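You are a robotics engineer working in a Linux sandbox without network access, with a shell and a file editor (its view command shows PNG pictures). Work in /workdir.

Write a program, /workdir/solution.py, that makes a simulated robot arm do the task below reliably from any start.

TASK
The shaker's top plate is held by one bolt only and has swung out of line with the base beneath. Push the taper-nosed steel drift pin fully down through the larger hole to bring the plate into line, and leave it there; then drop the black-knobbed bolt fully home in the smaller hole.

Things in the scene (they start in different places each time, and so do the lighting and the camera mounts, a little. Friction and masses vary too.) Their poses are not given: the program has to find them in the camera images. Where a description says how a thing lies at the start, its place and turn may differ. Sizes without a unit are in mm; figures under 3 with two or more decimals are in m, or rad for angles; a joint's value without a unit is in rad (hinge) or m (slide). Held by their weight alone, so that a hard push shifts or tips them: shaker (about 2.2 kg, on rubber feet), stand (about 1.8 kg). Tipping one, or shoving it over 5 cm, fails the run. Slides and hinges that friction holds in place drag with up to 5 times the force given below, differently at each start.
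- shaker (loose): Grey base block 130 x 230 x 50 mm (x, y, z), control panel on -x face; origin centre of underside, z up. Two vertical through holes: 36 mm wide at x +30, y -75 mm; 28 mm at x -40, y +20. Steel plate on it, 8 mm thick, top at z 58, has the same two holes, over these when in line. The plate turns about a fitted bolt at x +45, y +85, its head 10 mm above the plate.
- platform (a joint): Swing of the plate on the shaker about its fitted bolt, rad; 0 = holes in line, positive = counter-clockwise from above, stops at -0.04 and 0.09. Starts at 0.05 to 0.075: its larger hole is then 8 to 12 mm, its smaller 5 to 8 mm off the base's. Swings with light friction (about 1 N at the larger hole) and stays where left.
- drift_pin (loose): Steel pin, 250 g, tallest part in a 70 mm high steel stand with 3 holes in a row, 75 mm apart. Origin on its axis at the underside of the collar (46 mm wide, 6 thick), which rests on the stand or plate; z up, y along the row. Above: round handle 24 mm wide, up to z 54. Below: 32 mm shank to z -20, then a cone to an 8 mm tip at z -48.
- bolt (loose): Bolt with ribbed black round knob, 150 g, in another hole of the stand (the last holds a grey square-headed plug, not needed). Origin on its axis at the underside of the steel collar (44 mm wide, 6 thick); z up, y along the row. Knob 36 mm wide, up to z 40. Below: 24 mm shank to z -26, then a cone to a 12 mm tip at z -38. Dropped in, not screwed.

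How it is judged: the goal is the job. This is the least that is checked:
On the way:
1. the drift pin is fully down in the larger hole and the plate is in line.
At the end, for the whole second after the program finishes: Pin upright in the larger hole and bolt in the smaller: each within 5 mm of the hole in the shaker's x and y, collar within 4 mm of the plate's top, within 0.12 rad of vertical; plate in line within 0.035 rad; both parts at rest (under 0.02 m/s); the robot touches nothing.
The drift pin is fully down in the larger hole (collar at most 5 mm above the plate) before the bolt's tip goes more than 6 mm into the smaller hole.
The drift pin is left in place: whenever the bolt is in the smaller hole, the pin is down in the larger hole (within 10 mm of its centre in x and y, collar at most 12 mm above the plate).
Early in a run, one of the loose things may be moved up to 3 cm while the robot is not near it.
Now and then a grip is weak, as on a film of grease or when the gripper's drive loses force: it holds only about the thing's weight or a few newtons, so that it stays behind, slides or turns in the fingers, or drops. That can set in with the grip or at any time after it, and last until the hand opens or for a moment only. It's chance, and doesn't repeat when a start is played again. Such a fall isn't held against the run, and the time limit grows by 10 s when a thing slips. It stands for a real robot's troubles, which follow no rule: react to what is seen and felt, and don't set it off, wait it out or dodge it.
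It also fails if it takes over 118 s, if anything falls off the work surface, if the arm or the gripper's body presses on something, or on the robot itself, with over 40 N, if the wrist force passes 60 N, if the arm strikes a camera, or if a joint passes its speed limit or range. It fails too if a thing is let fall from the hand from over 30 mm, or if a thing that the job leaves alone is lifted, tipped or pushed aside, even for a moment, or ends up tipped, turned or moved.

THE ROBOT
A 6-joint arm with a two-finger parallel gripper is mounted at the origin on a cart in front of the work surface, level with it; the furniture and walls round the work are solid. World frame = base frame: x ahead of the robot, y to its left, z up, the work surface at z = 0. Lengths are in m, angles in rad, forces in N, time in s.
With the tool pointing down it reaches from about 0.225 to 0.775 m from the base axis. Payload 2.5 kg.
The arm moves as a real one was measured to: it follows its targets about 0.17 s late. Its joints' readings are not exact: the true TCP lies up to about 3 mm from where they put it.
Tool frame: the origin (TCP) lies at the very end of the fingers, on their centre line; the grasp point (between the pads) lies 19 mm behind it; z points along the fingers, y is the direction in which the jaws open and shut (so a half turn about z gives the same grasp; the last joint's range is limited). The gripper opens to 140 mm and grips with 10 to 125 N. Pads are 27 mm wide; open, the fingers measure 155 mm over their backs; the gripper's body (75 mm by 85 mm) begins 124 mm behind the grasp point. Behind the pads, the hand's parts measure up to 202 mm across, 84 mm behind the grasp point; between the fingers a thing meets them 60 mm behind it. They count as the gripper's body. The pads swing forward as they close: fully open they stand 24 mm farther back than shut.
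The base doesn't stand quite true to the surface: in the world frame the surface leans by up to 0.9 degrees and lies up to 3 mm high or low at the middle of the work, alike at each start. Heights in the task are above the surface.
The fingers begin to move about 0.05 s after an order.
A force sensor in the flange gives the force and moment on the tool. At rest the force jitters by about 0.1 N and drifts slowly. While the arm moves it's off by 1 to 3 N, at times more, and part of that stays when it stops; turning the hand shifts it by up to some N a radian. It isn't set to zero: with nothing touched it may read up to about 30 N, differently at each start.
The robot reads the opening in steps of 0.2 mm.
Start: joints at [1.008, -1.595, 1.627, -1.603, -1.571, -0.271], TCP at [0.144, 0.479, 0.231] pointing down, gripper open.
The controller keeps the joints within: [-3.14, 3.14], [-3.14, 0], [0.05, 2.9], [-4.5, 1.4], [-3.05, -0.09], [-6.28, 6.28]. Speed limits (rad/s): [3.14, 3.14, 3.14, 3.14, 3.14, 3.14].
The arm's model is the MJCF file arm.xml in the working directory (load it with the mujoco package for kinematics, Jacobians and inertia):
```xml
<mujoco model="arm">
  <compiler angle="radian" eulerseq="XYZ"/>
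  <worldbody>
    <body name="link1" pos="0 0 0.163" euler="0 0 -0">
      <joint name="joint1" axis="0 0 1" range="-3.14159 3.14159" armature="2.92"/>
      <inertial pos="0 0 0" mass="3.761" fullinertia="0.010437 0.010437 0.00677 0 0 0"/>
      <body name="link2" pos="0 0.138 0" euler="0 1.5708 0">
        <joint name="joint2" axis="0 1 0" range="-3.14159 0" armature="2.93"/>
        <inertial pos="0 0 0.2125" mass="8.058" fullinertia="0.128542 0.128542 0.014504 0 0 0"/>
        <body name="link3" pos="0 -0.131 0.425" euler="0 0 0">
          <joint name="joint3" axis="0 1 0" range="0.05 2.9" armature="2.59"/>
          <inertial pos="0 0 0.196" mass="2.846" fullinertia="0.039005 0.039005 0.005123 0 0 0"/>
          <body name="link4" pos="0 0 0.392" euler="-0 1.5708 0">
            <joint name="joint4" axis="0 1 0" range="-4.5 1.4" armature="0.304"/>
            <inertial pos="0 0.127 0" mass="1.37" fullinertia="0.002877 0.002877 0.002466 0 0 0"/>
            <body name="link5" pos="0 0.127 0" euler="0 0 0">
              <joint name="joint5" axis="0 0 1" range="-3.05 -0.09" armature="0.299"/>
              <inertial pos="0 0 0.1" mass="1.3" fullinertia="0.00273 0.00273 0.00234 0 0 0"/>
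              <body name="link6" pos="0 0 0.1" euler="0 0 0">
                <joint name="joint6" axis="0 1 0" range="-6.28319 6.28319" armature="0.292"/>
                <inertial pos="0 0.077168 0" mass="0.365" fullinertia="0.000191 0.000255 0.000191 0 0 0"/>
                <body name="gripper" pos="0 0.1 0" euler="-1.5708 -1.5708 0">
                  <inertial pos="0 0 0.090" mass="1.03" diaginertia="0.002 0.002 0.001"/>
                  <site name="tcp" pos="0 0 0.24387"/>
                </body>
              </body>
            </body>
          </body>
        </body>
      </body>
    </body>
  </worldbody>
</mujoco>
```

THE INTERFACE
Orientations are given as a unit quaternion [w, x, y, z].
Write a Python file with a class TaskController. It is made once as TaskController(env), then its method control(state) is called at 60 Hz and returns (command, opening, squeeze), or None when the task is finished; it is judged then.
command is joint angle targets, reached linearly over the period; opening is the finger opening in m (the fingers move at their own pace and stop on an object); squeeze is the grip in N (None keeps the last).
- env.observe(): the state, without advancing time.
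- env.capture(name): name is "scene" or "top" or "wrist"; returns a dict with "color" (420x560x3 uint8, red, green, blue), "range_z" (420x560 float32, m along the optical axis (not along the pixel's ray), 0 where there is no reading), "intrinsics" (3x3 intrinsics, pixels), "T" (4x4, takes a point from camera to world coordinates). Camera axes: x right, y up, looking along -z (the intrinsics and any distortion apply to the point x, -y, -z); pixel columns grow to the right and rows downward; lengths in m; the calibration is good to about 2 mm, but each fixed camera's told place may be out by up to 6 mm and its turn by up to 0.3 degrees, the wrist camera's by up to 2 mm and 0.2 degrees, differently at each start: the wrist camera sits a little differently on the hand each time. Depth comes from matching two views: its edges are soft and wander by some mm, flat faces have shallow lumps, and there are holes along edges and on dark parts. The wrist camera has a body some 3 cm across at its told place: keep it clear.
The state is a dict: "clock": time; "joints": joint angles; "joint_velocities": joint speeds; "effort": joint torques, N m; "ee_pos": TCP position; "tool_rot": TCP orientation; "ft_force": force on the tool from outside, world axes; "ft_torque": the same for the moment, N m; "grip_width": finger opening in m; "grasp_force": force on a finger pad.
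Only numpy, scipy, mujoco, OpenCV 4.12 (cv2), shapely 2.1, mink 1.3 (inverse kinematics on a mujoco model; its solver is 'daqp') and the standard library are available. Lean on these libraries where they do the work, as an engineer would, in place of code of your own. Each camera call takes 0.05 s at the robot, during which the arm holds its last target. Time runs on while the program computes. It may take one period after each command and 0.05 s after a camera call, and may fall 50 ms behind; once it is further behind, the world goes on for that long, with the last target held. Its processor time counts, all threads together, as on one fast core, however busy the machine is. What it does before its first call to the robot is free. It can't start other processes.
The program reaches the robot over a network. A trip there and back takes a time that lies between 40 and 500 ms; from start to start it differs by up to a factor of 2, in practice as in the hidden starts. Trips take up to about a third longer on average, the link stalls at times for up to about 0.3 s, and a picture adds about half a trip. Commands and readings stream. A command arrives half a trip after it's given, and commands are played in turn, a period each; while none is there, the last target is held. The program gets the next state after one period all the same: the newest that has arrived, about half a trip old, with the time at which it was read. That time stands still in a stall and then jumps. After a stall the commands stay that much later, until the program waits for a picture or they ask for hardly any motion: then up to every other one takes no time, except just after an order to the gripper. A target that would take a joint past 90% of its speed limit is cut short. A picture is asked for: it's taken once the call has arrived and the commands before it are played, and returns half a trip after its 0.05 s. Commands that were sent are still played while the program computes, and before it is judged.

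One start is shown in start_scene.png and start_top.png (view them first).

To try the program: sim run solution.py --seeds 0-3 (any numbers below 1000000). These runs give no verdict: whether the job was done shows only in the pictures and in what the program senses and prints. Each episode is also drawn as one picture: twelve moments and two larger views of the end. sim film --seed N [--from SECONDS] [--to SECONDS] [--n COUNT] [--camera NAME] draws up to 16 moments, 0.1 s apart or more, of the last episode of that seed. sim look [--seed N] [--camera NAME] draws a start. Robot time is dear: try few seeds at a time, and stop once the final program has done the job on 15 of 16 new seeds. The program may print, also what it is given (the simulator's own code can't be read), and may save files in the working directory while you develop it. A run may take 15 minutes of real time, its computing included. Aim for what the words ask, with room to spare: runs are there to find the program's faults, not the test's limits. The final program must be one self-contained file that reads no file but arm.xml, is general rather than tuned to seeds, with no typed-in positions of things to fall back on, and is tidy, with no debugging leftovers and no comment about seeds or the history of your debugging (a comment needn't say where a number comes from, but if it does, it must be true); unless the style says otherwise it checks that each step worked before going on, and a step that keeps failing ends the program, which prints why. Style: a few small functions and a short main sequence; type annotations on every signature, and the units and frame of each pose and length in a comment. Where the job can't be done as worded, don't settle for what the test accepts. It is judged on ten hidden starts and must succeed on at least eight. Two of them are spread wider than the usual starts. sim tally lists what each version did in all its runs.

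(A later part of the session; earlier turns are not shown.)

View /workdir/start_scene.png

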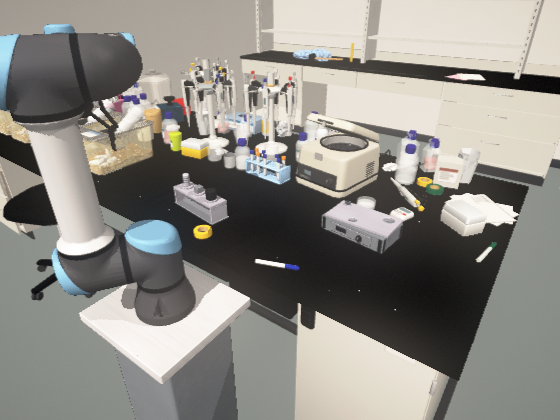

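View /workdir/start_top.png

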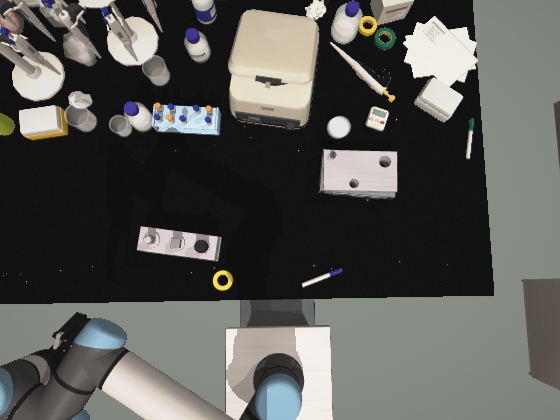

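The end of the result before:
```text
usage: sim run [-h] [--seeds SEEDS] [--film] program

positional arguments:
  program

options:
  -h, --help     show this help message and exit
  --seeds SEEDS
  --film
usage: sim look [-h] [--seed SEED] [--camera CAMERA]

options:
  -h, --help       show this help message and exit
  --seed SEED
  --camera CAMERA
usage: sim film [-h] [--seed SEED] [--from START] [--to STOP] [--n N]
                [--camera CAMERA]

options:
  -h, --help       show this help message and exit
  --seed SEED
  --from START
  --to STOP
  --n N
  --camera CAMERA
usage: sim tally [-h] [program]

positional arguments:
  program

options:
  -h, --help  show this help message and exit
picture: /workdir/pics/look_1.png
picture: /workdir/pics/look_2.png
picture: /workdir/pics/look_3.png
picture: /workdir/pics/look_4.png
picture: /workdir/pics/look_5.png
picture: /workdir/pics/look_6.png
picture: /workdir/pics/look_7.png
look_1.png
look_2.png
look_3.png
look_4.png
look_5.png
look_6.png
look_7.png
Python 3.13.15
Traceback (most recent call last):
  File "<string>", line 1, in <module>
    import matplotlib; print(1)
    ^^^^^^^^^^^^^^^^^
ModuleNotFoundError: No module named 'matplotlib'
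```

```bash
cd /workdir; python -c "
import cv2,numpy as np
im=[cv2.imread(f'pics/look_{i}.png') for i in range(1,8)]
print([i.shape for i in im])
cv2.imwrite('pics/m.png',np.vstack([np.hstack(im[0:3]),np.hstack(im[3:6])]))"
```

View /workdir/pics/m.png

View /workdir/pics/look_7.png

```text
[(420, 560, 3), (420, 560, 3), (420, 560, 3), (420, 560, 3), (420, 560, 3), (420, 560, 3), (420, 560, 3)]
```

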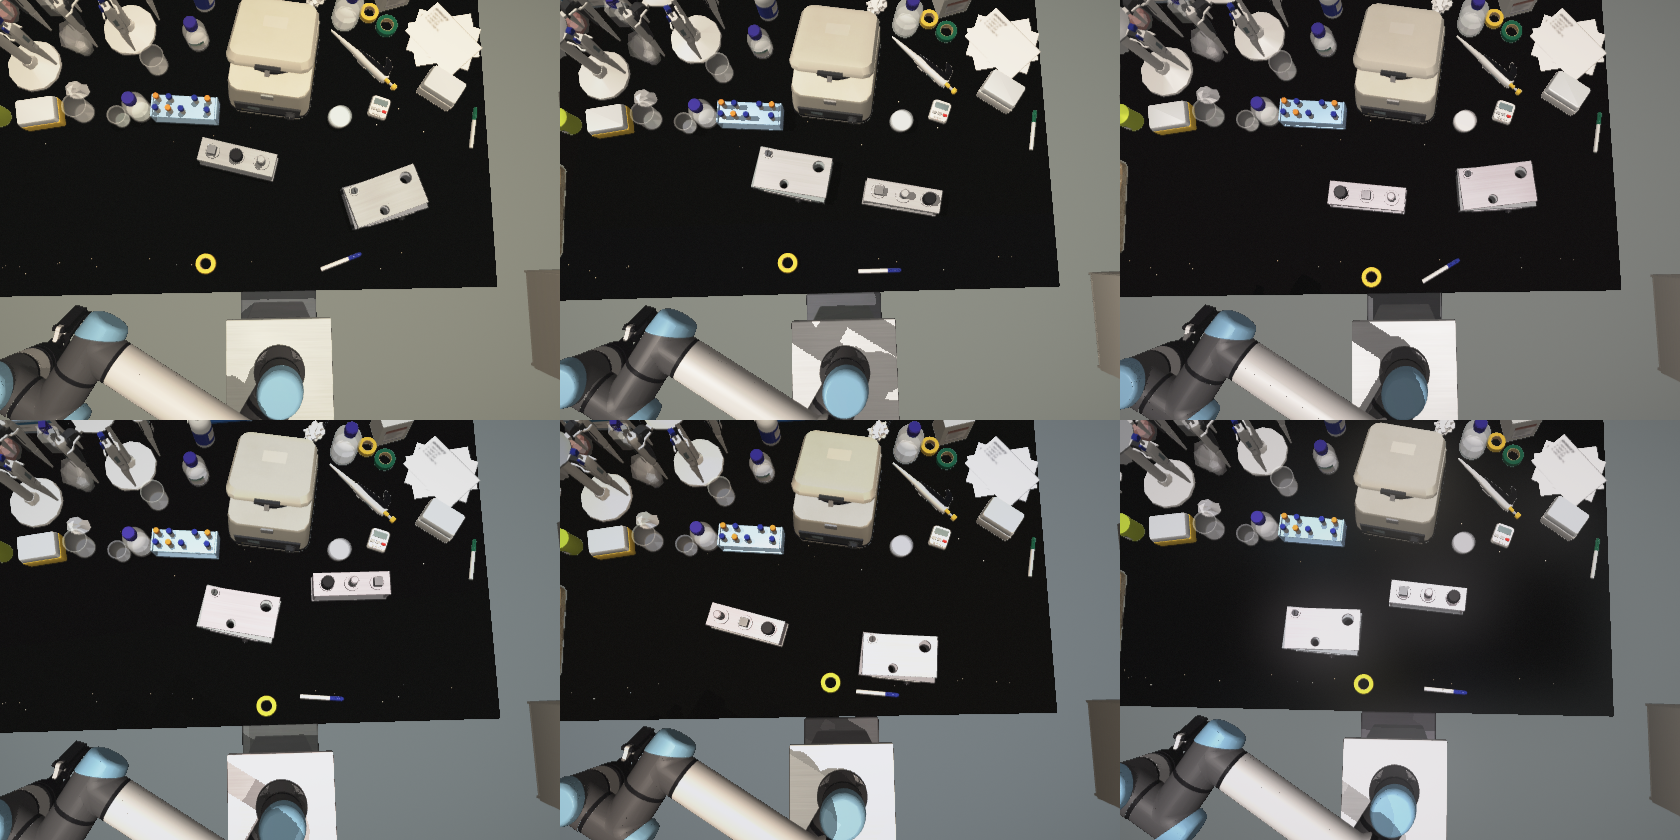

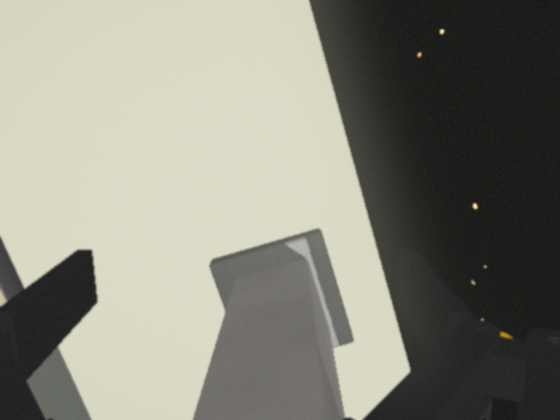

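```bash
cd /workdir; mkdir -p dev data; cat > dev/probe0.py <<'E'
import pickle, numpy as np, time
class TaskController:
    def __init__(s, env):
        s.env=env; s.n=0
    def control(s, st):
        print(st)
        d={}
        for c in ('top','scene','wrist'):
            d[c]=s.env.capture(c); print(c, s.env.observe()['clock'], {k:(v if np.size(v)<20 else np.shape(v)) for k,v in d[c].items()})
        d['st']=st
        pickle.dump(d,open('/workdir/data/p0_%d.pkl'%int(time.time()*10),'wb'))
        return None
E
sim run dev/probe0.py --seeds 0-1; ls data
```

```text
seed 0: ran (2.72 s)
  peaks (forces smoothed over 0.04 s; joint_speed as a share of its limit): {'wrist_N': 0.02, 'joint_speed': 0.0}
  printed:
    {'clock': 0.0, 'joints': array([ 1.0077  , -1.5945  ,  1.6272  , -1.6035  , -1.5708  , -0.271308]), 'joint_velocities': array([ 0.00118813, -0.00053095, -0.00210237, -0.00067501, -0.00158747,
           -0.00025777]), 'effort': array([ 8.15495818e-02, -2.22811756e+01, -2.37359086e+01, -2.66287589e+00,
            1.95965441e-02,  1.76808410e-03]), 'ee_pos': array([0.14383458, 0.47887375, 0.23119886]), 'tool_rot': array([1.05245638e-06, 8.02391868e-01, 5.96797528e-01, 2.37456384e-06]), 'ft_force': array([  4.40731422,   8.29369604, -13.88063912]), 'ft_torque': array([ 0.20785295, -0.26321477, -0.09079084]), 'grasp_force': 0.0, 'grip_width': 0.139965}
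    top 0.3167 {'color': (420, 560, 3), 'range_z': (420, 560), 'intrinsics': array([[444.45394174,   0.        , 281.5289091 ],
           [  0.        , 444.45394174, 200.59973933],
           [  0.        ,   0.        ,   1.        ]]), 'T': array([[ 0.00261971,  0.99134684, -0.13124242,  0.35779089],
           [-0.99991964,  0.00422478,  0.01195287,  0.02416437],
           [ 0.01240391,  0.13120056,  0.99127824,  1.37507395],
           [ 0.        ,  0.        ,  0.        ,  1.        ]])}
    scene 0.8167 {'color': (420, 560, 3), 'range_z': (420, 560), 'intrinsics': array([[387.91303233,   0.        , 277.27209236],
           [  0.        , 387.91303233, 206.60727958],
           [  0.        ,   0.        ,   1.        ]]), 'T': array([[ 0.5621646 ,  0.39941   , -0.72418411, -0.44497693],
           [-0.82681567,  0.25170925, -0.50300925, -0.68301856],
           [-0.01862308,  0.88154076,  0.47174047,  0.68913581],
           [ 0.        ,  0.        ,  0.        ,  1.        ]])}
    wrist 1.2667 {'color': (420, 560, 3), 'range_z': (420, 560), 'intrinsics': array([[460.32394634,   0.        , 285.30872634],
           [  0.        , 460.32394634, 208.73184272],
           [  0.        ,   0.        ,   1.        ]]), 'T': array([[ 9.57698639e-01,  2.79430028e-01,  6.87908183e-02,
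             1.83499867e-01],
           [-2.87772994e-01,  9.29813231e-01,  2.29421138e-01,
             5.51613524e-01],
           [ 1.44541867e-04, -2.39512451e-01,  9.70893282e-01,
             4.55899850e-01],
           [ 0.00000000e+00,  0.00000000e+00,  0.00000000e+00,
             1.00000000e+00]])}
seed 1: ran (3.24 s)
  peaks (forces smoothed over 0.04 s; joint_speed as a share of its limit): {'wrist_N': 0.02, 'joint_speed': 0.0}
  printed:
    {'clock': 0.0, 'joints': array([ 1.0077  , -1.5945  ,  1.6272  , -1.6035  , -1.5708  , -0.271296]), 'joint_velocities': array([-0.00032476,  0.00053553, -0.00177969,  0.00014447,  0.00262244,
            0.00165115]), 'effort': array([ 8.25313970e-02, -2.22871126e+01, -2.37336678e+01, -2.66220351e+00,
            2.45996559e-02,  4.17326281e-03]), 'ee_pos': array([0.14383458, 0.47887375, 0.23119886]), 'tool_rot': array([1.05244213e-06, 8.02395449e-01, 5.96792714e-01, 2.37457016e-06]), 'ft_force': array([ 1.18612327, -8.03293646, -3.58271859]), 'ft_torque': array([-0.08592133,  0.0301504 , -0.08899591]), 'grasp_force': 0.0, 'grip_width': 0.139965}
    top 0.425 {'color': (420, 560, 3), 'range_z': (420, 560), 'intrinsics': array([[444.45394174,   0.        , 281.5289091 ],
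           [  0.        , 444.45394174, 200.59973933],
           [  0.        ,   0.        ,   1.        ]]), 'T': array([[-0.01925511,  0.99409374, -0.10680295,  0.357583  ],
           [-0.99970227, -0.01754154,  0.01696053,  0.01342756],
           [ 0.01498687,  0.10709773,  0.99413554,  1.37070124],
           [ 0.        ,  0.        ,  0.        ,  1.        ]])}
    scene 1.15 {'color': (420, 560, 3), 'range_z': (420, 560), 'intrinsics': array([[387.91303233,   0.        , 277.27209236],
           [  0.        , 387.91303233, 206.60727958],
           [  0.        ,   0.        ,   1.        ]]), 'T': array([[ 0.57133664,  0.38131333, -0.72675621, -0.42881515],
           [-0.82068818,  0.27270672, -0.50209756, -0.66460657],
           [ 0.00673481,  0.88330696,  0.46874669,  0.69167089],
           [ 0.        ,  0.        ,  0.        ,  1.        ]])}
    wrist 1.7 {'color': (420, 560, 3), 'range_z': (420, 560), 'intrinsics': array([[460.32394634,   0.        , 285.30872634],
           [  0.        , 460.32394634, 208.73184272],
           [  0.        ,   0.        ,   1.        ]]), 'T': array([[ 9.57698627e-01,  2.79430056e-01,  6.87908683e-02,
             1.83501430e-01],
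           [-2.87773034e-01,  9.29813203e-01,  2.29421206e-01,
             5.51612894e-01],
           [ 1.44522763e-04, -2.39512530e-01,  9.70893262e-01,
             4.55899112e-01],
           [ 0.00000000e+00,  0.00000000e+00,  0.00000000e+00,
             1.00000000e+00]])}
2 run
p0_17992200038.pkl
p0_17992200039.pkl
```

```bash
cd /workdir; cat > dev/v.py <<'E'
import pickle,glob,numpy as np,cv2
from scipy.spatial.transform import Rotation as R
def cloud(c):
    K=c['intrinsics'];z=c['range_z'];v,u=np.indices(z.shape)
    p=np.stack([(u-K[0,2])/K[0,0]*z,-(v-K[1,2])/K[1,1]*z,-z],-1)
    return p@c['T'][:3,:3].T+c['T'][:3,3]
def hm(c,lo=-0.02,hi=0.15):
    P=cloud(c);h=cv2.applyColorMap(np.clip((P[...,2]-lo)/(hi-lo)*255,0,255).astype('u1'),cv2.COLORMAP_TURBO);h[c['range_z']==0]=0;return h
if __name__=='__main__':
    rows=[]
    for f in sorted(glob.glob('data/p0*')):
        d=pickle.load(open(f,'rb'))
        rows.append(np.hstack([hm(d[k]) for k in ('top','scene','wrist')]))
        st=d['st'];T=np.eye(4);T[:3,:3]=R.from_quat(st['tool_rot'],scalar_first=True).as_matrix();T[:3,3]=st['ee_pos']
        print(T, np.linalg.inv(T)@d['wrist']['T'])
    cv2.imwrite('pics/m.png',np.vstack(rows))
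E
python dev/v.py
```

View /workdir/pics/m.png

```text
[[ 2.87676913e-01  9.57727515e-01  5.06686817e-06  1.43834585e-01]
 [ 9.57727515e-01 -2.87676913e-01  1.14530278e-06  4.78873749e-01]
 [ 2.55450898e-06  4.52320189e-06 -1.00000000e+00  2.31198861e-01]
 [ 0.00000000e+00  0.00000000e+00  0.00000000e+00  1.00000000e+00]] [[-1.00367656e-04  9.70892652e-01  2.39515026e-01  8.10760906e-02]
 [ 9.99999985e-01  1.30978280e-04 -1.11885234e-04  1.70656728e-02]
 [-1.39999817e-04  2.39515011e-01 -9.70892651e-01 -2.24699966e-01]
 [ 0.00000000e+00  0.00000000e+00  0.00000000e+00  1.00000000e+00]]
[[ 2.87665420e-01  9.57730967e-01  5.06686817e-06  1.43834585e-01]
 [ 9.57730967e-01 -2.87665420e-01  1.14530278e-06  4.78873749e-01]
 [ 2.55445470e-06  4.52323254e-06 -1.00000000e+00  2.31198861e-01]
 [ 0.00000000e+00  0.00000000e+00  0.00000000e+00  1.00000000e+00]] [[-1.12326605e-04  9.70892670e-01  2.39514948e-01  8.10760396e-02]
 [ 9.99999984e-01  1.42593703e-04 -1.09039445e-04  1.70649679e-02]
 [-1.40018921e-04  2.39514932e-01 -9.70892671e-01 -2.24700705e-01]
 [ 0.00000000e+00  0.00000000e+00  0.00000000e+00  1.00000000e+00]]
```

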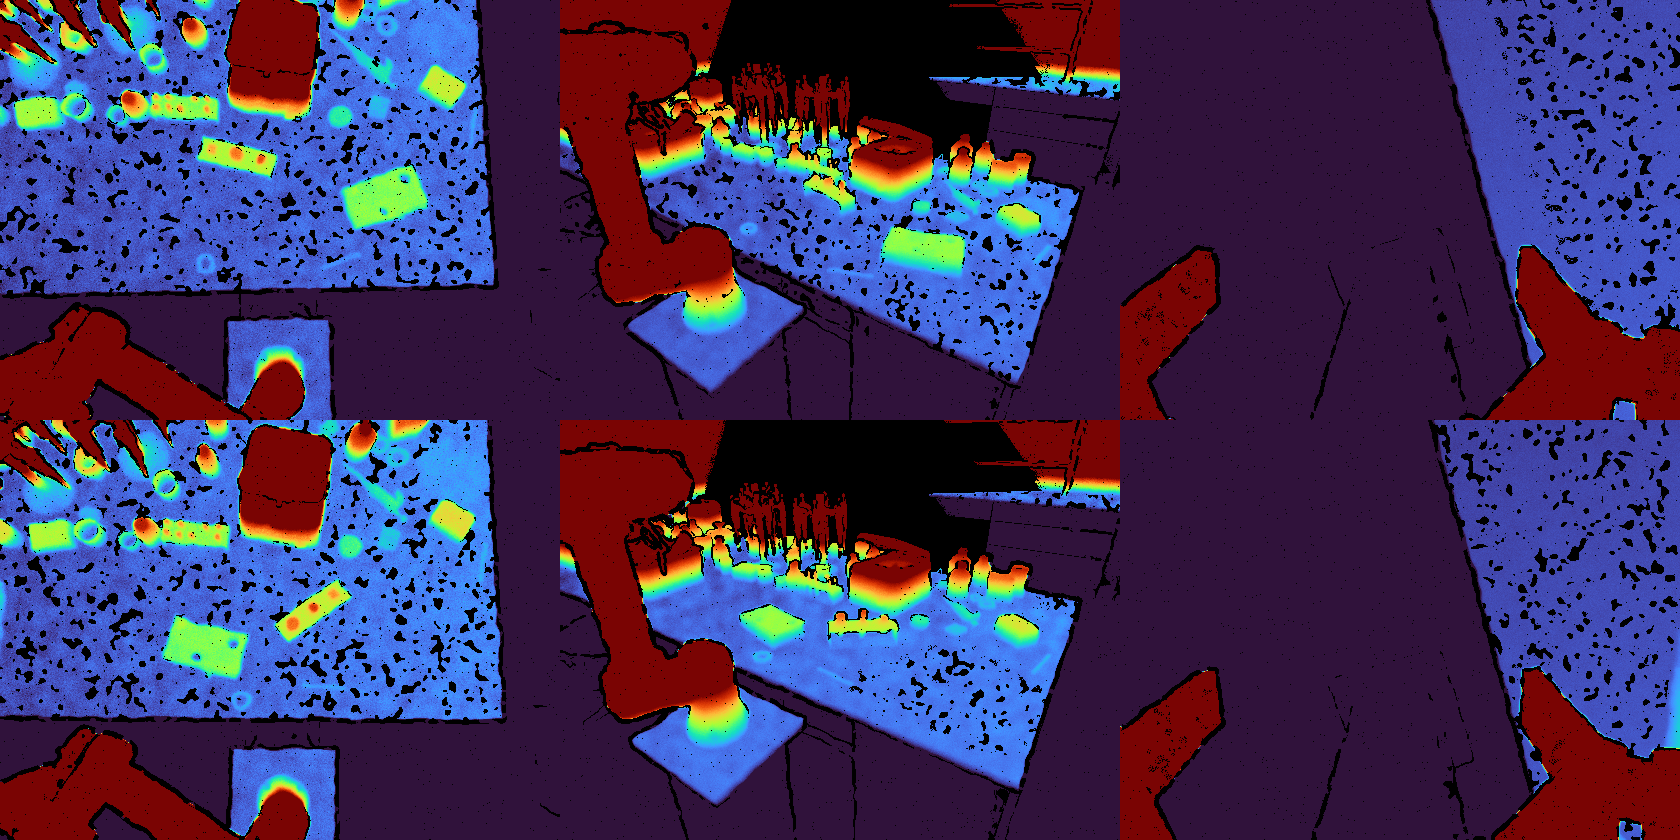

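```bash
cd /workdir; cat > dev/core.py <<'E'
import numpy as np, cv2, mujoco, mink, pickle, time
from scipy.spatial.transform import Rotation, Slerp
from scipy import ndimage
def cloud(c):
    K=c['intrinsics'];z=c['range_z'];v,u=np.indices(z.shape)
    p=np.stack([(u-K[0,2])/K[0,0]*z,-(v-K[1,2])/K[1,1]*z,-z],-1)
    return p@c['T'][:3,:3].T+c['T'][:3,3]
def coarse(c):
    P=cloud(c); ok=c['range_z']>0
    area=ok&(P[...,0]>.25)&(P[...,0]<.8)&(abs(P[...,1])<.55)
    Q=P[area&(abs(P[...,2])<.03)][::7]; keep=np.ones(len(Q),bool)
    for t in (.012,.006,.004):
        A=np.c_[Q[:,:2],np.ones(len(Q))]; pl=np.linalg.lstsq(A[keep],Q[keep,2],rcond=None)[0]; keep=abs(A@pl-Q[:,2])<t
    h=P[...,2]-P[...,:2]@pl[:2]-pl[2]
    m=ndimage.binary_opening(ndimage.binary_closing(area&(h>.04)),iterations=2)
    lab,n=ndimage.label(m); out={}
    for i in range(1,n+1):
        s=(lab==i)&ok
        if s.sum()<500: continue
        (cx,cy),(a,b),ang=cv2.minAreaRect((P[s][:,:2]*1000).astype('f4'))
        if a>b: a,b,ang=b,a,ang+90
        ang=(ang+90)%180-90
        print(round(cx),round(cy),round(a),round(b),round(ang),np.median(h[s]))
        if 215<b<260 and cx<700:
            out['shaker' if a>110 else 'stand']=(cx/1e3,cy/1e3,np.radians(ang))
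    print(pl)
    return out
def down(yaw): # tool x along yaw
    c,s=np.cos(yaw),np.sin(yaw); return np.array([[c,s,0],[s,-c,0],[0,0,-1.]])
class Base:
    def __init__(s,env):
        s.env=env; s.m=mujoco.MjModel.from_xml_path('/workdir/arm.xml'); s.cfg=mink.Configuration(s.m)
        s.task=mink.FrameTask('tcp','site',1.,.3); s.g=None; s.open=.07; s.sq=20; s.D={}; s.log=[]
    def control(s,st):
        s.st=st
        if s.g is None:
            s.cfg.update(st['joints']); s.q=st['joints'].copy(); s.p=st['ee_pos'].copy(); s.R=Rotation.from_quat(st['tool_rot'],scalar_first=True).as_matrix(); s.g=s.main()
        try: next(s.g)
        except StopIteration:
            s.D['log']=np.array(s.log); pickle.dump(s.D,open('/workdir/data/%s_%d.pkl'%(s.tag,round(s.D['top']['T'][0,3]*1e6)),'wb')); return None
        s.log.append(np.r_[st['clock'],s.p,st['ee_pos'],st['ft_force'],st['ft_torque'],st['grip_width'],st['grasp_force']])
        return s.q,s.open,s.sq
    def set(s,p,R):
        s.task.set_target(mink.SE3.from_rotation_and_translation(mink.SO3.from_matrix(R),p))
        for _ in range(2): s.cfg.integrate_inplace(mink.solve_ik(s.cfg,[s.task],1.,'daqp',1e-8),1.)
        s.q=s.cfg.q.copy(); s.p=np.array(p); s.R=R
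    def move(s,p,R=None,v=.25):
        R=s.R if R is None else R
        p0=s.p; p=np.array(p); r=Rotation.from_matrix([s.R,R]); sl=Slerp([0,1],r)
        T=max(np.linalg.norm(p-p0)/v,(r[0].inv()*r[1]).magnitude()/1.,.5); n=int(T*60)
        for t in np.arange(1,n+1)/n:
            k=t**3*(10-15*t+6*t*t); s.set(p0+(p-p0)*k,sl(min(k,1)).as_matrix()); yield
    def wait(s,t):
        for _ in range(int(t*60)): yield
    def settle(s):
        for _ in range(120):
            if abs(s.st['joints']-s.q).max()<5e-4: return
            yield
        print('nosettle',s.st['joints']-s.q)
E
cat > dev/probe1.py <<'E'
exec(open('/workdir/dev/core.py').read())
class TaskController(Base):
    tag='p1'
    def main(s):
        s.D['top']=s.env.capture('top'); o=coarse(s.D['top'])
        yield from s.move([.25,.42,.25])
        for k in ('stand','shaker'):
            x,y,a=o[k]
            for j,(da,z,back) in enumerate(((np.pi/2,.23,.04),(0,.2,.04),(np.pi,.2,.04))):
                R=down(a+da); yield from s.move(np.array([x,y,z])-back*R[:,0],R); t=s.st['clock']; yield from s.settle()
                s.D[k+str(j)]=s.env.capture('wrist'); print(k,t,s.st['clock'],s.st['ft_force'])
E
sim run dev/probe1.py --seeds 0-1; python - <<'E'
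import sys; sys.path.insert(0,'dev')
from v import *
for i,f in enumerate(sorted(glob.glob('data/p1*'))):
    d=pickle.load(open(f,'rb'))
    rows=[]
    for k in ('stand','shaker'):
        rows.append(np.hstack([d[k+str(j)]['color'][...,::-1] for j in range(3)]))
        rows.append(np.hstack([hm(d[k+str(j)],0.02,.13) for j in range(3)]))
    cv2.imwrite(f'pics/m{i}.png',np.vstack(rows))
E
```

View /workdir/pics/m0.png

View /workdir/pics/m1.png

```text
seed 0: ran (23.58 s)
  peaks (forces smoothed over 0.04 s; joint_speed as a share of its limit): {'wrist_N': 2.38, 'joint_speed': 0.69}
  printed:
    779 9 44 225 -1 0.10265200353948481
    783 319 36 288 -1 0.0633918532923245
    566 -85 70 236 36 0.07139707957889654
    451 236 141 235 -15 0.05667565894050686
    [ 0.00357177 -0.00976248  0.00103596]
    stand 3.375 3.9583 [ -1.4552033    6.92436989 -13.96257387]
    stand 6.0167 6.75 [  8.18375874   6.66373835 -13.62228172]
    stand 10.3917 11.0 [ -1.77094868  -2.34420582 -14.0843784 ]
    shaker 13.9417 14.6167 [  4.2613389    7.93400812 -13.95239115]
    shaker 16.65 17.3917 [  9.81321964   0.48510224 -13.83216654]
    shaker 20.9667 21.6583 [ -3.52219691   3.49820994 -14.35986729]
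seed 1: ran (24.65 s)
  peaks (forces smoothed over 0.04 s; joint_speed as a share of its limit): {'wrist_N': 11.29, 'joint_speed': 0.9}
  printed:
    774 19 54 242 0 0.11074018872252588
    782 331 49 297 -2 0.06660131242719111
    638 124 74 235 -15 0.07058241505401847
    505 -317 138 237 19 0.05667033566828737
    [ 0.0017622  -0.00689468 -0.00140138]
    stand 2.9167 3.725 [ 1.64499884 -7.2677037  -3.97386762]
    stand 5.9333 6.7833 [-4.2818837  -7.26634852 -3.44236769]
    stand 10.5917 11.325 [ 2.03513316 -1.7614455  -3.70522744]
    shaker 13.9 14.6333 [ 3.16033624 -5.41016186 -3.71673359]
    shaker 16.825 17.6667 [-2.40759213 -8.53966247 -3.49452283]
    shaker 21.3833 22.5 [-0.33892743  0.66779322 -4.43574254]
seed 0 drawn, picture: /workdir/pics/film_4_0.png
seed 1 drawn, picture: /workdir/pics/film_4_1.png
2 run
```

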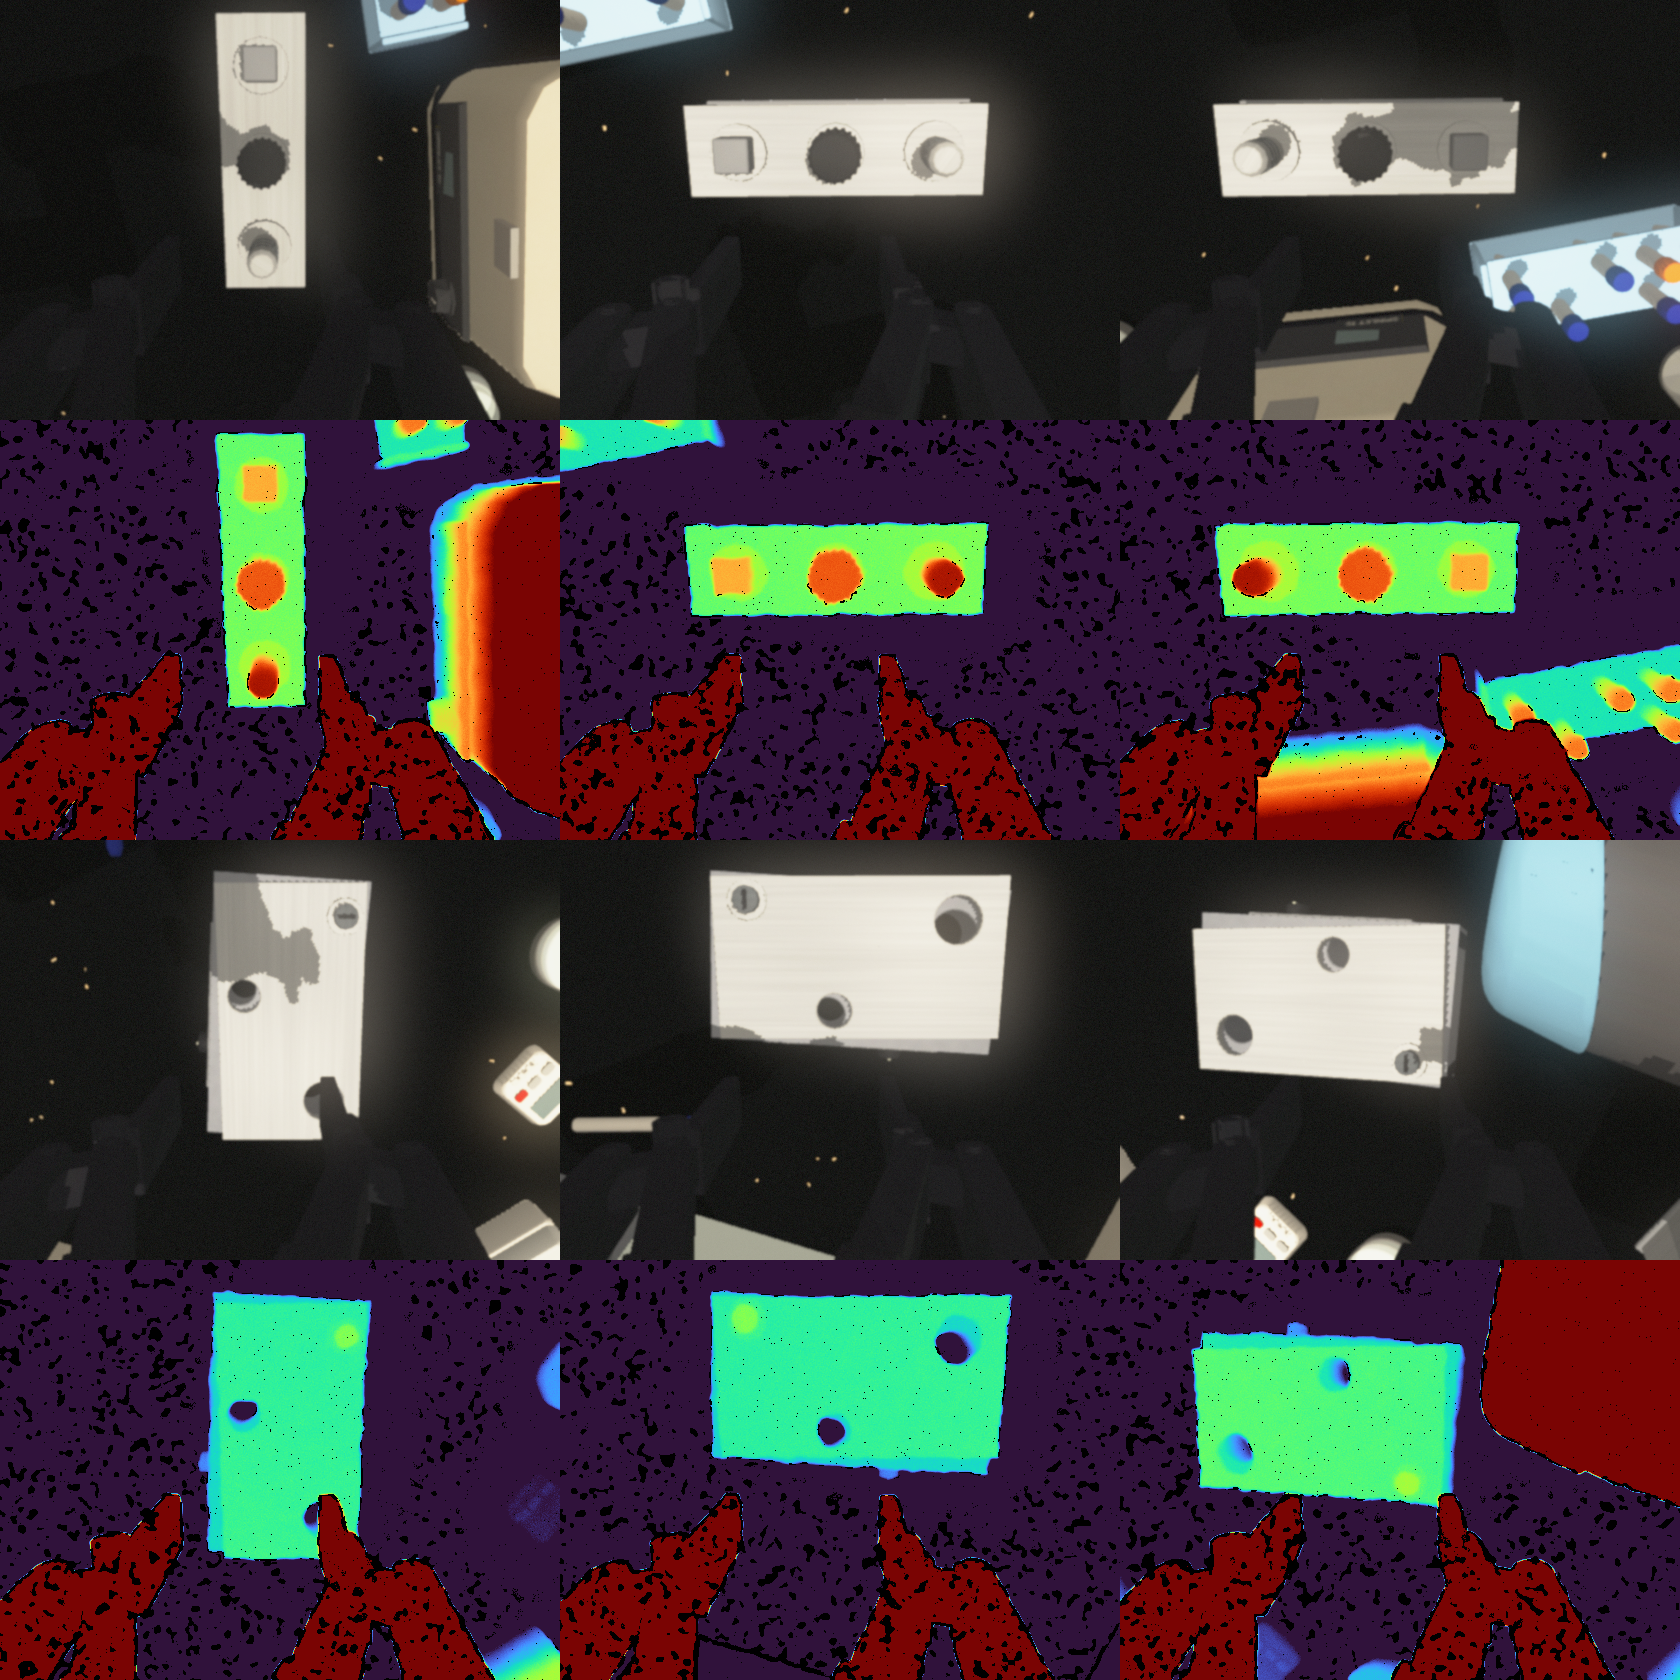

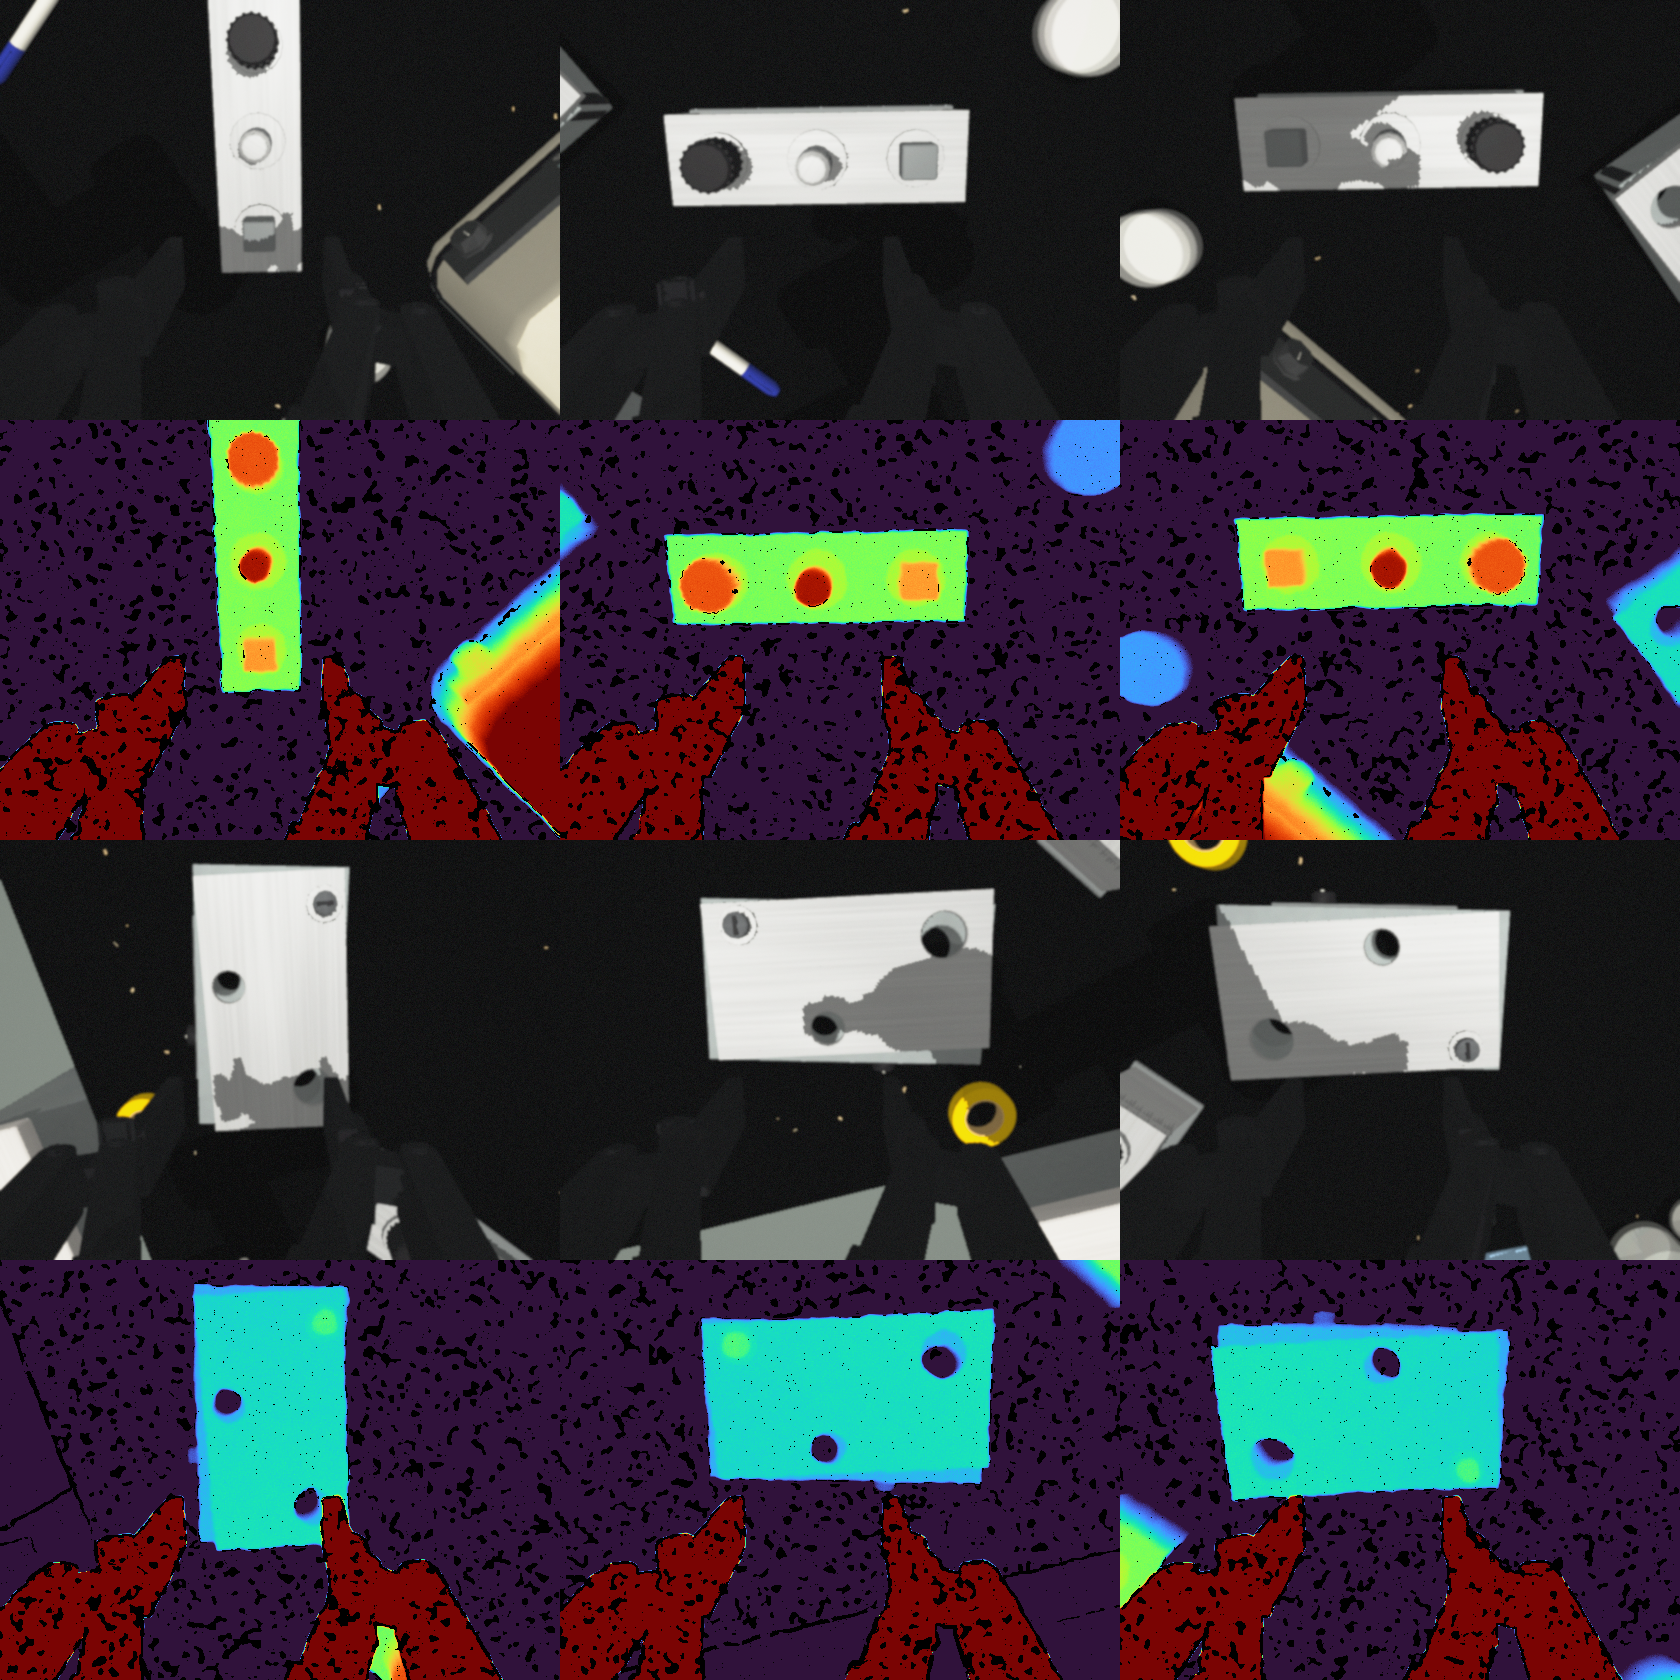

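```bash
cd /workdir; python - <<'E'
import sys; sys.path.insert(0,'dev')
from v import *
np.set_printoptions(linewidth=250,suppress=True,precision=1)
fs=sorted(glob.glob('data/p1*'));d=pickle.load(open(fs[0],'rb'))
P=cloud(d['top'])[d['top']['range_z']>0]
ys=np.arange(.6,-.6,-.04)
print('    ',(ys*100).round().astype(int))
for x in np.arange(.9,.2,-.02):
    print('%.2f'%x,np.array([max(0,round(100*P[(abs(P[:,0]-x)<.01)&(abs(P[:,1]-y)<.02),2].max(initial=0))) for y in ys]))
X=np.array([[-1.00367656e-04,9.70892652e-01,2.39515026e-01,8.10760906e-02],[9.99999985e-01,1.30978280e-04,-1.11885234e-04,1.70656728e-02],[-1.39999817e-04,2.39515011e-01,-9.70892651e-01,-2.24699966e-01],[0,0,0,1]])
for f in fs+sorted(glob.glob('data/p0*'))[:1]:
    d=pickle.load(open(f,'rb'));c=dict(d.get('stand1') or d['wrist']);c['T']=X
    P=cloud(c)[c['range_z']>0]*1000;P=P[P[:,2]<10]
    for z in range(0,-130,-10):
        Q=P[abs(P[:,2]-z)<5]
        if len(Q)>20: print(z,[np.percentile(Q[Q[:,1]*s>0,1],[1,99]) for s in(1,-1) if (Q[:,1]*s>0).any()],np.percentile(Q[:,0],[1,50,99]))
    for k in ('stand','shaker'):
      for j in range(3):
        if k+str(j) not in d: continue
        c=d[k+str(j)];P=cloud(c)[c['range_z']>0]*1000
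        z0=70 if k=='stand' else 58
        print(k,j,np.median(P[abs(P[:,2])<10,2]),np.median(P[abs(P[:,2]-z0)<8,2]))
E
```

View /workdir/pics/film_4_1.png

```text
     [ 60  56  52  48  44  40  36  32  28  24  20  16  12   8   4   0  -4  -8 -12 -16 -20 -24 -28 -32 -36 -40 -44 -48 -52 -56]
0.90 [ 0  1  1  1  0  1  6  1  1  1  1  1 28 28 28 28 27 27 25  1  1  1  4  5  4  1  1  8  7  3]
0.88 [ 3  0  0  1  0  1  1  1  1  1  1  2 29 29 29 29 28 28 13  1  1  1  1  5  4  1  5  8  8  5]
0.86 [ 3  0  0  4  4  2  2  1  1  1  1  4 30 30 30 29 29 29 17  1  1  1  1  4  4  1  8  9  8  8]
0.84 [ 7  0  0  7  9  6  6  5  4  3  3  9 30 30 30 30 30 30 19  1  1  1  1  2  1  1  8  8  8  8]
0.82 [ 7  5  2  4 13 11 10 10  7  9  8 10 29 29 29 30 30 29  7  1  1  1  3  3  2  1  1  8  8  8]
0.80 [ 5  6  5  8 14 14 10 10  8 10 10  7 17 17 29 29 29 29  7  2  3  2  3  3  2  1  1  7  8  8]
0.78 [ 6  6  5  8 14 14 10 10 11  8 10  1 10 12 16 17 17 17  3  4  5  4  3  3  2  1  1  1  7  5]
0.76 [ 6  0  4  4 10 10  6  7 11  7 11  1  0  1 10 10 11 11  1  5  5  5  2  2  1  1  1  1  1  1]
0.74 [0 0 1 4 0 0 0 0 0 1 1 1 0 1 1 1 9 1 1 5 5 4 1 1 1 1 1 1 1 1]
0.72 [1 0 1 0 0 0 0 0 0 1 1 1 0 1 1 0 1 1 1 1 2 1 1 1 1 1 1 1 1 1]
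0.70 [1 1 1 0 0 0 0 0 0 5 5 2 1 1 1 1 1 1 0 1 1 1 1 1 1 1 1 1 1 1]
0.68 [0 1 0 0 0 0 1 1 0 6 8 7 6 4 1 0 1 1 1 1 1 1 1 1 1 1 1 1 1 1]
0.66 [ 0  0  0  0  0  0  0  1  0  7 10  8 10  8  5  2  1  1  1  0  1  1  1  1  1  1  1  1  1  1]
0.64 [ 0  0  0  0  0  0  0  1  1  7 10  9 11  8  9  7  1  1  1  1  1  1  1  1  1  1  1  1  1  1]
0.62 [ 0  0  0  0  0  1  0  0  1  6  7  8 12 10 12  7  1  1  1  1  1  1  1  1  1  1  1  1  1  1]
0.60 [ 0  0  0  0  0  0  0  0  0  0  1  7  8 11 12  7  1  1  1  1  1  1  1  1  6  6  1  1  1  1]
0.58 [0 0 0 0 0 0 0 0 1 1 1 1 1 7 8 1 1 0 1 1 1 1 4 6 7 7 4 1 1 1]
0.56 [0 0 0 1 0 0 0 0 1 0 0 1 1 1 1 1 1 1 1 1 1 5 6 7 7 7 5 1 1 1]
0.54 [0 0 0 1 0 0 1 1 0 1 0 0 1 1 1 1 1 1 1 1 7 7 7 7 7 7 6 1 1 1]
0.52 [0 0 0 1 0 0 1 1 1 1 0 1 1 1 1 0 0 1 1 1 7 7 6 6 7 7 6 1 1 1]
0.50 [0 0 0 0 0 0 0 0 1 1 0 0 1 1 1 0 0 1 1 1 6 7 6 7 7 6 6 2 1 1]
0.48 [0 0 0 0 1 1 1 0 0 1 0 0 1 1 1 1 1 1 1 1 6 7 6 7 7 6 6 1 1 1]
0.46 [0 0 0 0 0 0 0 0 1 0 1 1 0 1 0 0 1 1 1 1 6 7 7 7 7 6 3 1 1 1]
0.44 [1 0 0 0 0 0 0 1 0 0 0 0 1 1 1 1 1 1 1 1 5 7 6 7 6 2 1 1 1 1]
0.42 [0 0 0 0 0 1 0 1 1 1 1 1 0 0 1 1 1 1 1 1 1 6 5 2 1 1 1 1 1 1]
0.40 [1 0 0 1 0 1 0 1 0 0 0 0 0 1 0 1 1 1 1 0 1 1 0 1 1 1 1 1 1 1]
0.38 [0 0 0 1 0 0 0 0 0 0 0 1 0 1 0 1 1 1 1 1 1 1 1 1 1 1 1 1 1 1]
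0.36 [0 0 0 0 0 0 0 0 0 0 0 1 0 1 1 1 1 0 1 1 1 1 1 1 1 1 1 1 1 1]
0.34 [0 0 0 0 0 1 1 1 1 2 2 0 0 1 1 1 1 0 0 1 1 2 1 1 1 1 1 1 2 1]
0.32 [0 0 0 0 0 1 1 0 1 2 2 1 1 1 1 1 1 0 1 1 2 1 1 1 1 1 1 1 1 1]
0.30 [0 1 0 1 1 1 0 0 0 2 2 0 1 1 1 1 1 1 1 2 1 1 1 1 0 1 1 1 0 1]
0.28 [0 0 0 1 0 0 0 0 0 1 0 1 1 1 0 0 0 1 1 1 1 1 1 1 1 1 1 1 1 1]
0.26 [ 0  0  0  0  0  0 56 61  0  0  1  0  0  1  1  1  1  0  1  1  1  1  1  1  1  1  1  1  1  1]
0.24 [ 0  0  0 36 36 46 60 62 61  1  1  0  0  1  0  1  0  1  1  1  1  1  1  1  1  1  1  0  0  1]
0.22 [ 0  0  0 40 40 45 61 62 61  0  0  0  0  0  0  0  0  0  0  0  0  0  0  0  0  0  0  0  0  0]
0 [array([ 15.4, 125.6]), array([-119.8,  -36.4])] [-89.6   1.2  12.3]
-10 [array([20.2, 76.6]), array([-52.8, -34.9])] [-54.7   9.   14. ]
-20 [array([16. , 54.1]), array([-54., -35.])] [-56.5   8.6  14.1]
-30 [array([34.2, 59.2]), array([-74.3, -34.9])] [-31.6  10.   14.1]
-40 [array([34.1, 68.6]), array([-84.2, -34.9])] [-45.    6.7  14. ]
-50 [array([34. , 87.7]), array([-83.8, -34.7])] [-39.2   6.6  14. ]
-60 [array([33.8, 73.5]), array([-85., -35.])] [-34.9   7.3  14.2]
-70 [array([31.9, 78.3]), array([-73.5, -35.3])] [-34.6   8.6  18.9]
-80 [array([31.6, 71.6]), array([-71.3, -35.1])] [-20.9  12.   19.4]
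-90 [array([31. , 66.1]), array([-65. , -32.6])] [-14.2   5.5  13.2]
-100 [array([26.2, 67.5]), array([-65.3, -28.8])] [-12.9  11.7  13. ]
-110 [array([24.3, 65.6]), array([-62.3, -25.9])] [-9.7 11.4 12.9]
-120 [array([20.9, 64.1]), array([-56.5, -22.7])] [-3.5 11.7 12.9]
stand 0 -0.9181287727909604 68.86137665075657
stand 1 -0.8655721789810056 68.98283278517464
stand 2 -1.0653611489100656 69.16242169189488
shaker 0 3.417827367637183 61.27413348162497
shaker 1 3.30464183446999 61.09687114141502
shaker 2 6.811943400849064 64.65647017931633
0 [array([ 36.7, 117. ]), array([-131.6,  -35.3])] [-65.3  -1.   11. ]
-10 [array([ 36.1, 117.4]), array([-70. , -33.7])] [-57.1   3.5  13.3]
-20 [array([35.7, 63.3]), array([-46.6, -33.7])] [-34.8   7.6  13.6]
-30 [array([35.6, 58.9]), array([-50.6, -33.8])] [-28.3   6.   13.6]
-40 [array([35.7, 68.9]), array([-75.8, -33.6])] [-37.8   4.3  13.6]
-50 [array([36. , 82.2]), array([-73.9, -33.5])] [-38.6   6.1  13.8]
-60 [array([34.7, 79. ]), array([-81.9, -33.3])] [-37.    8.3  14.1]
-70 [array([32.8, 78.2]), array([-67. , -33.4])] [-29.6   8.3  18.4]
-80 [array([33.7, 74.9]), array([-65.4, -33.2])] [-20.8  11.5  19. ]
-90 [array([32.9, 67.3]), array([-62.1, -30.7])] [-13.7   5.3  12.6]
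-100 [array([28.8, 68.5]), array([-64.1, -27.1])] [-12.9  11.3  12.4]
-110 [array([26.8, 67.3]), array([-61.8, -24.1])] [-9.7 11.  12.3]
-120 [array([24. , 65.6]), array([-57.6, -21. ])] [-3.3 11.2 12.5]
stand 0 0.733232458840466 70.38400563628954
stand 1 0.49833019644704435 70.21038300615558
stand 2 -0.32453883944150164 70.59539658630992
shaker 0 -3.294494682287874 54.6182267152644
shaker 1 -3.943577696727929 54.86830643048651
shaker 2 -4.209892398332305 55.08500667483732
0 [array([ 74. , 149.1]), array([-115.3,  -80.5])] [-96.6 -12.7   5.9]
-10 [array([ 72.7, 141.6]), array([-98.1, -76.1])] [-82.   -8.3   7.4]
-20 [array([ 70.1, 134. ]), array([-103.9,  -71.8])] [-73.6  -3.5  12.2]
-30 [array([ 68.9, 117. ]), array([-94.1, -69.7])] [-26.3   4.3  14. ]
-40 [array([ 68.8, 108.9]), array([-92. , -69.9])] [-26.9   4.1  14. ]
-50 [array([ 68.7, 113.7]), array([-89.8, -69.9])] [-20.    3.7  13.9]
-60 [array([ 68.6, 107.2]), array([-84. , -69.9])] [-17.4   3.4  14. ]
-70 [array([ 68.6, 105.2]), array([-79.9, -69.8])] [-15.5   4.5  14. ]
-80 [array([ 67.6, 102.2]), array([-77. , -69.8])] [-13.6   5.3  14.1]
-90 [array([ 62.9, 101.1]), array([-74.9, -67.7])] [-20.4   8.9  13.9]
-100 [array([61.5, 95.5]), array([-70.8, -59.6])] [-15.3   7.9  14. ]
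-110 [array([55.4, 94.1]), array([-64.6, -53.3])] [-9.  11.5 13.5]
-120 [array([46.3, 88.2]), array([-58.4, -47. ])] [-3.  11.9 13. ]
```

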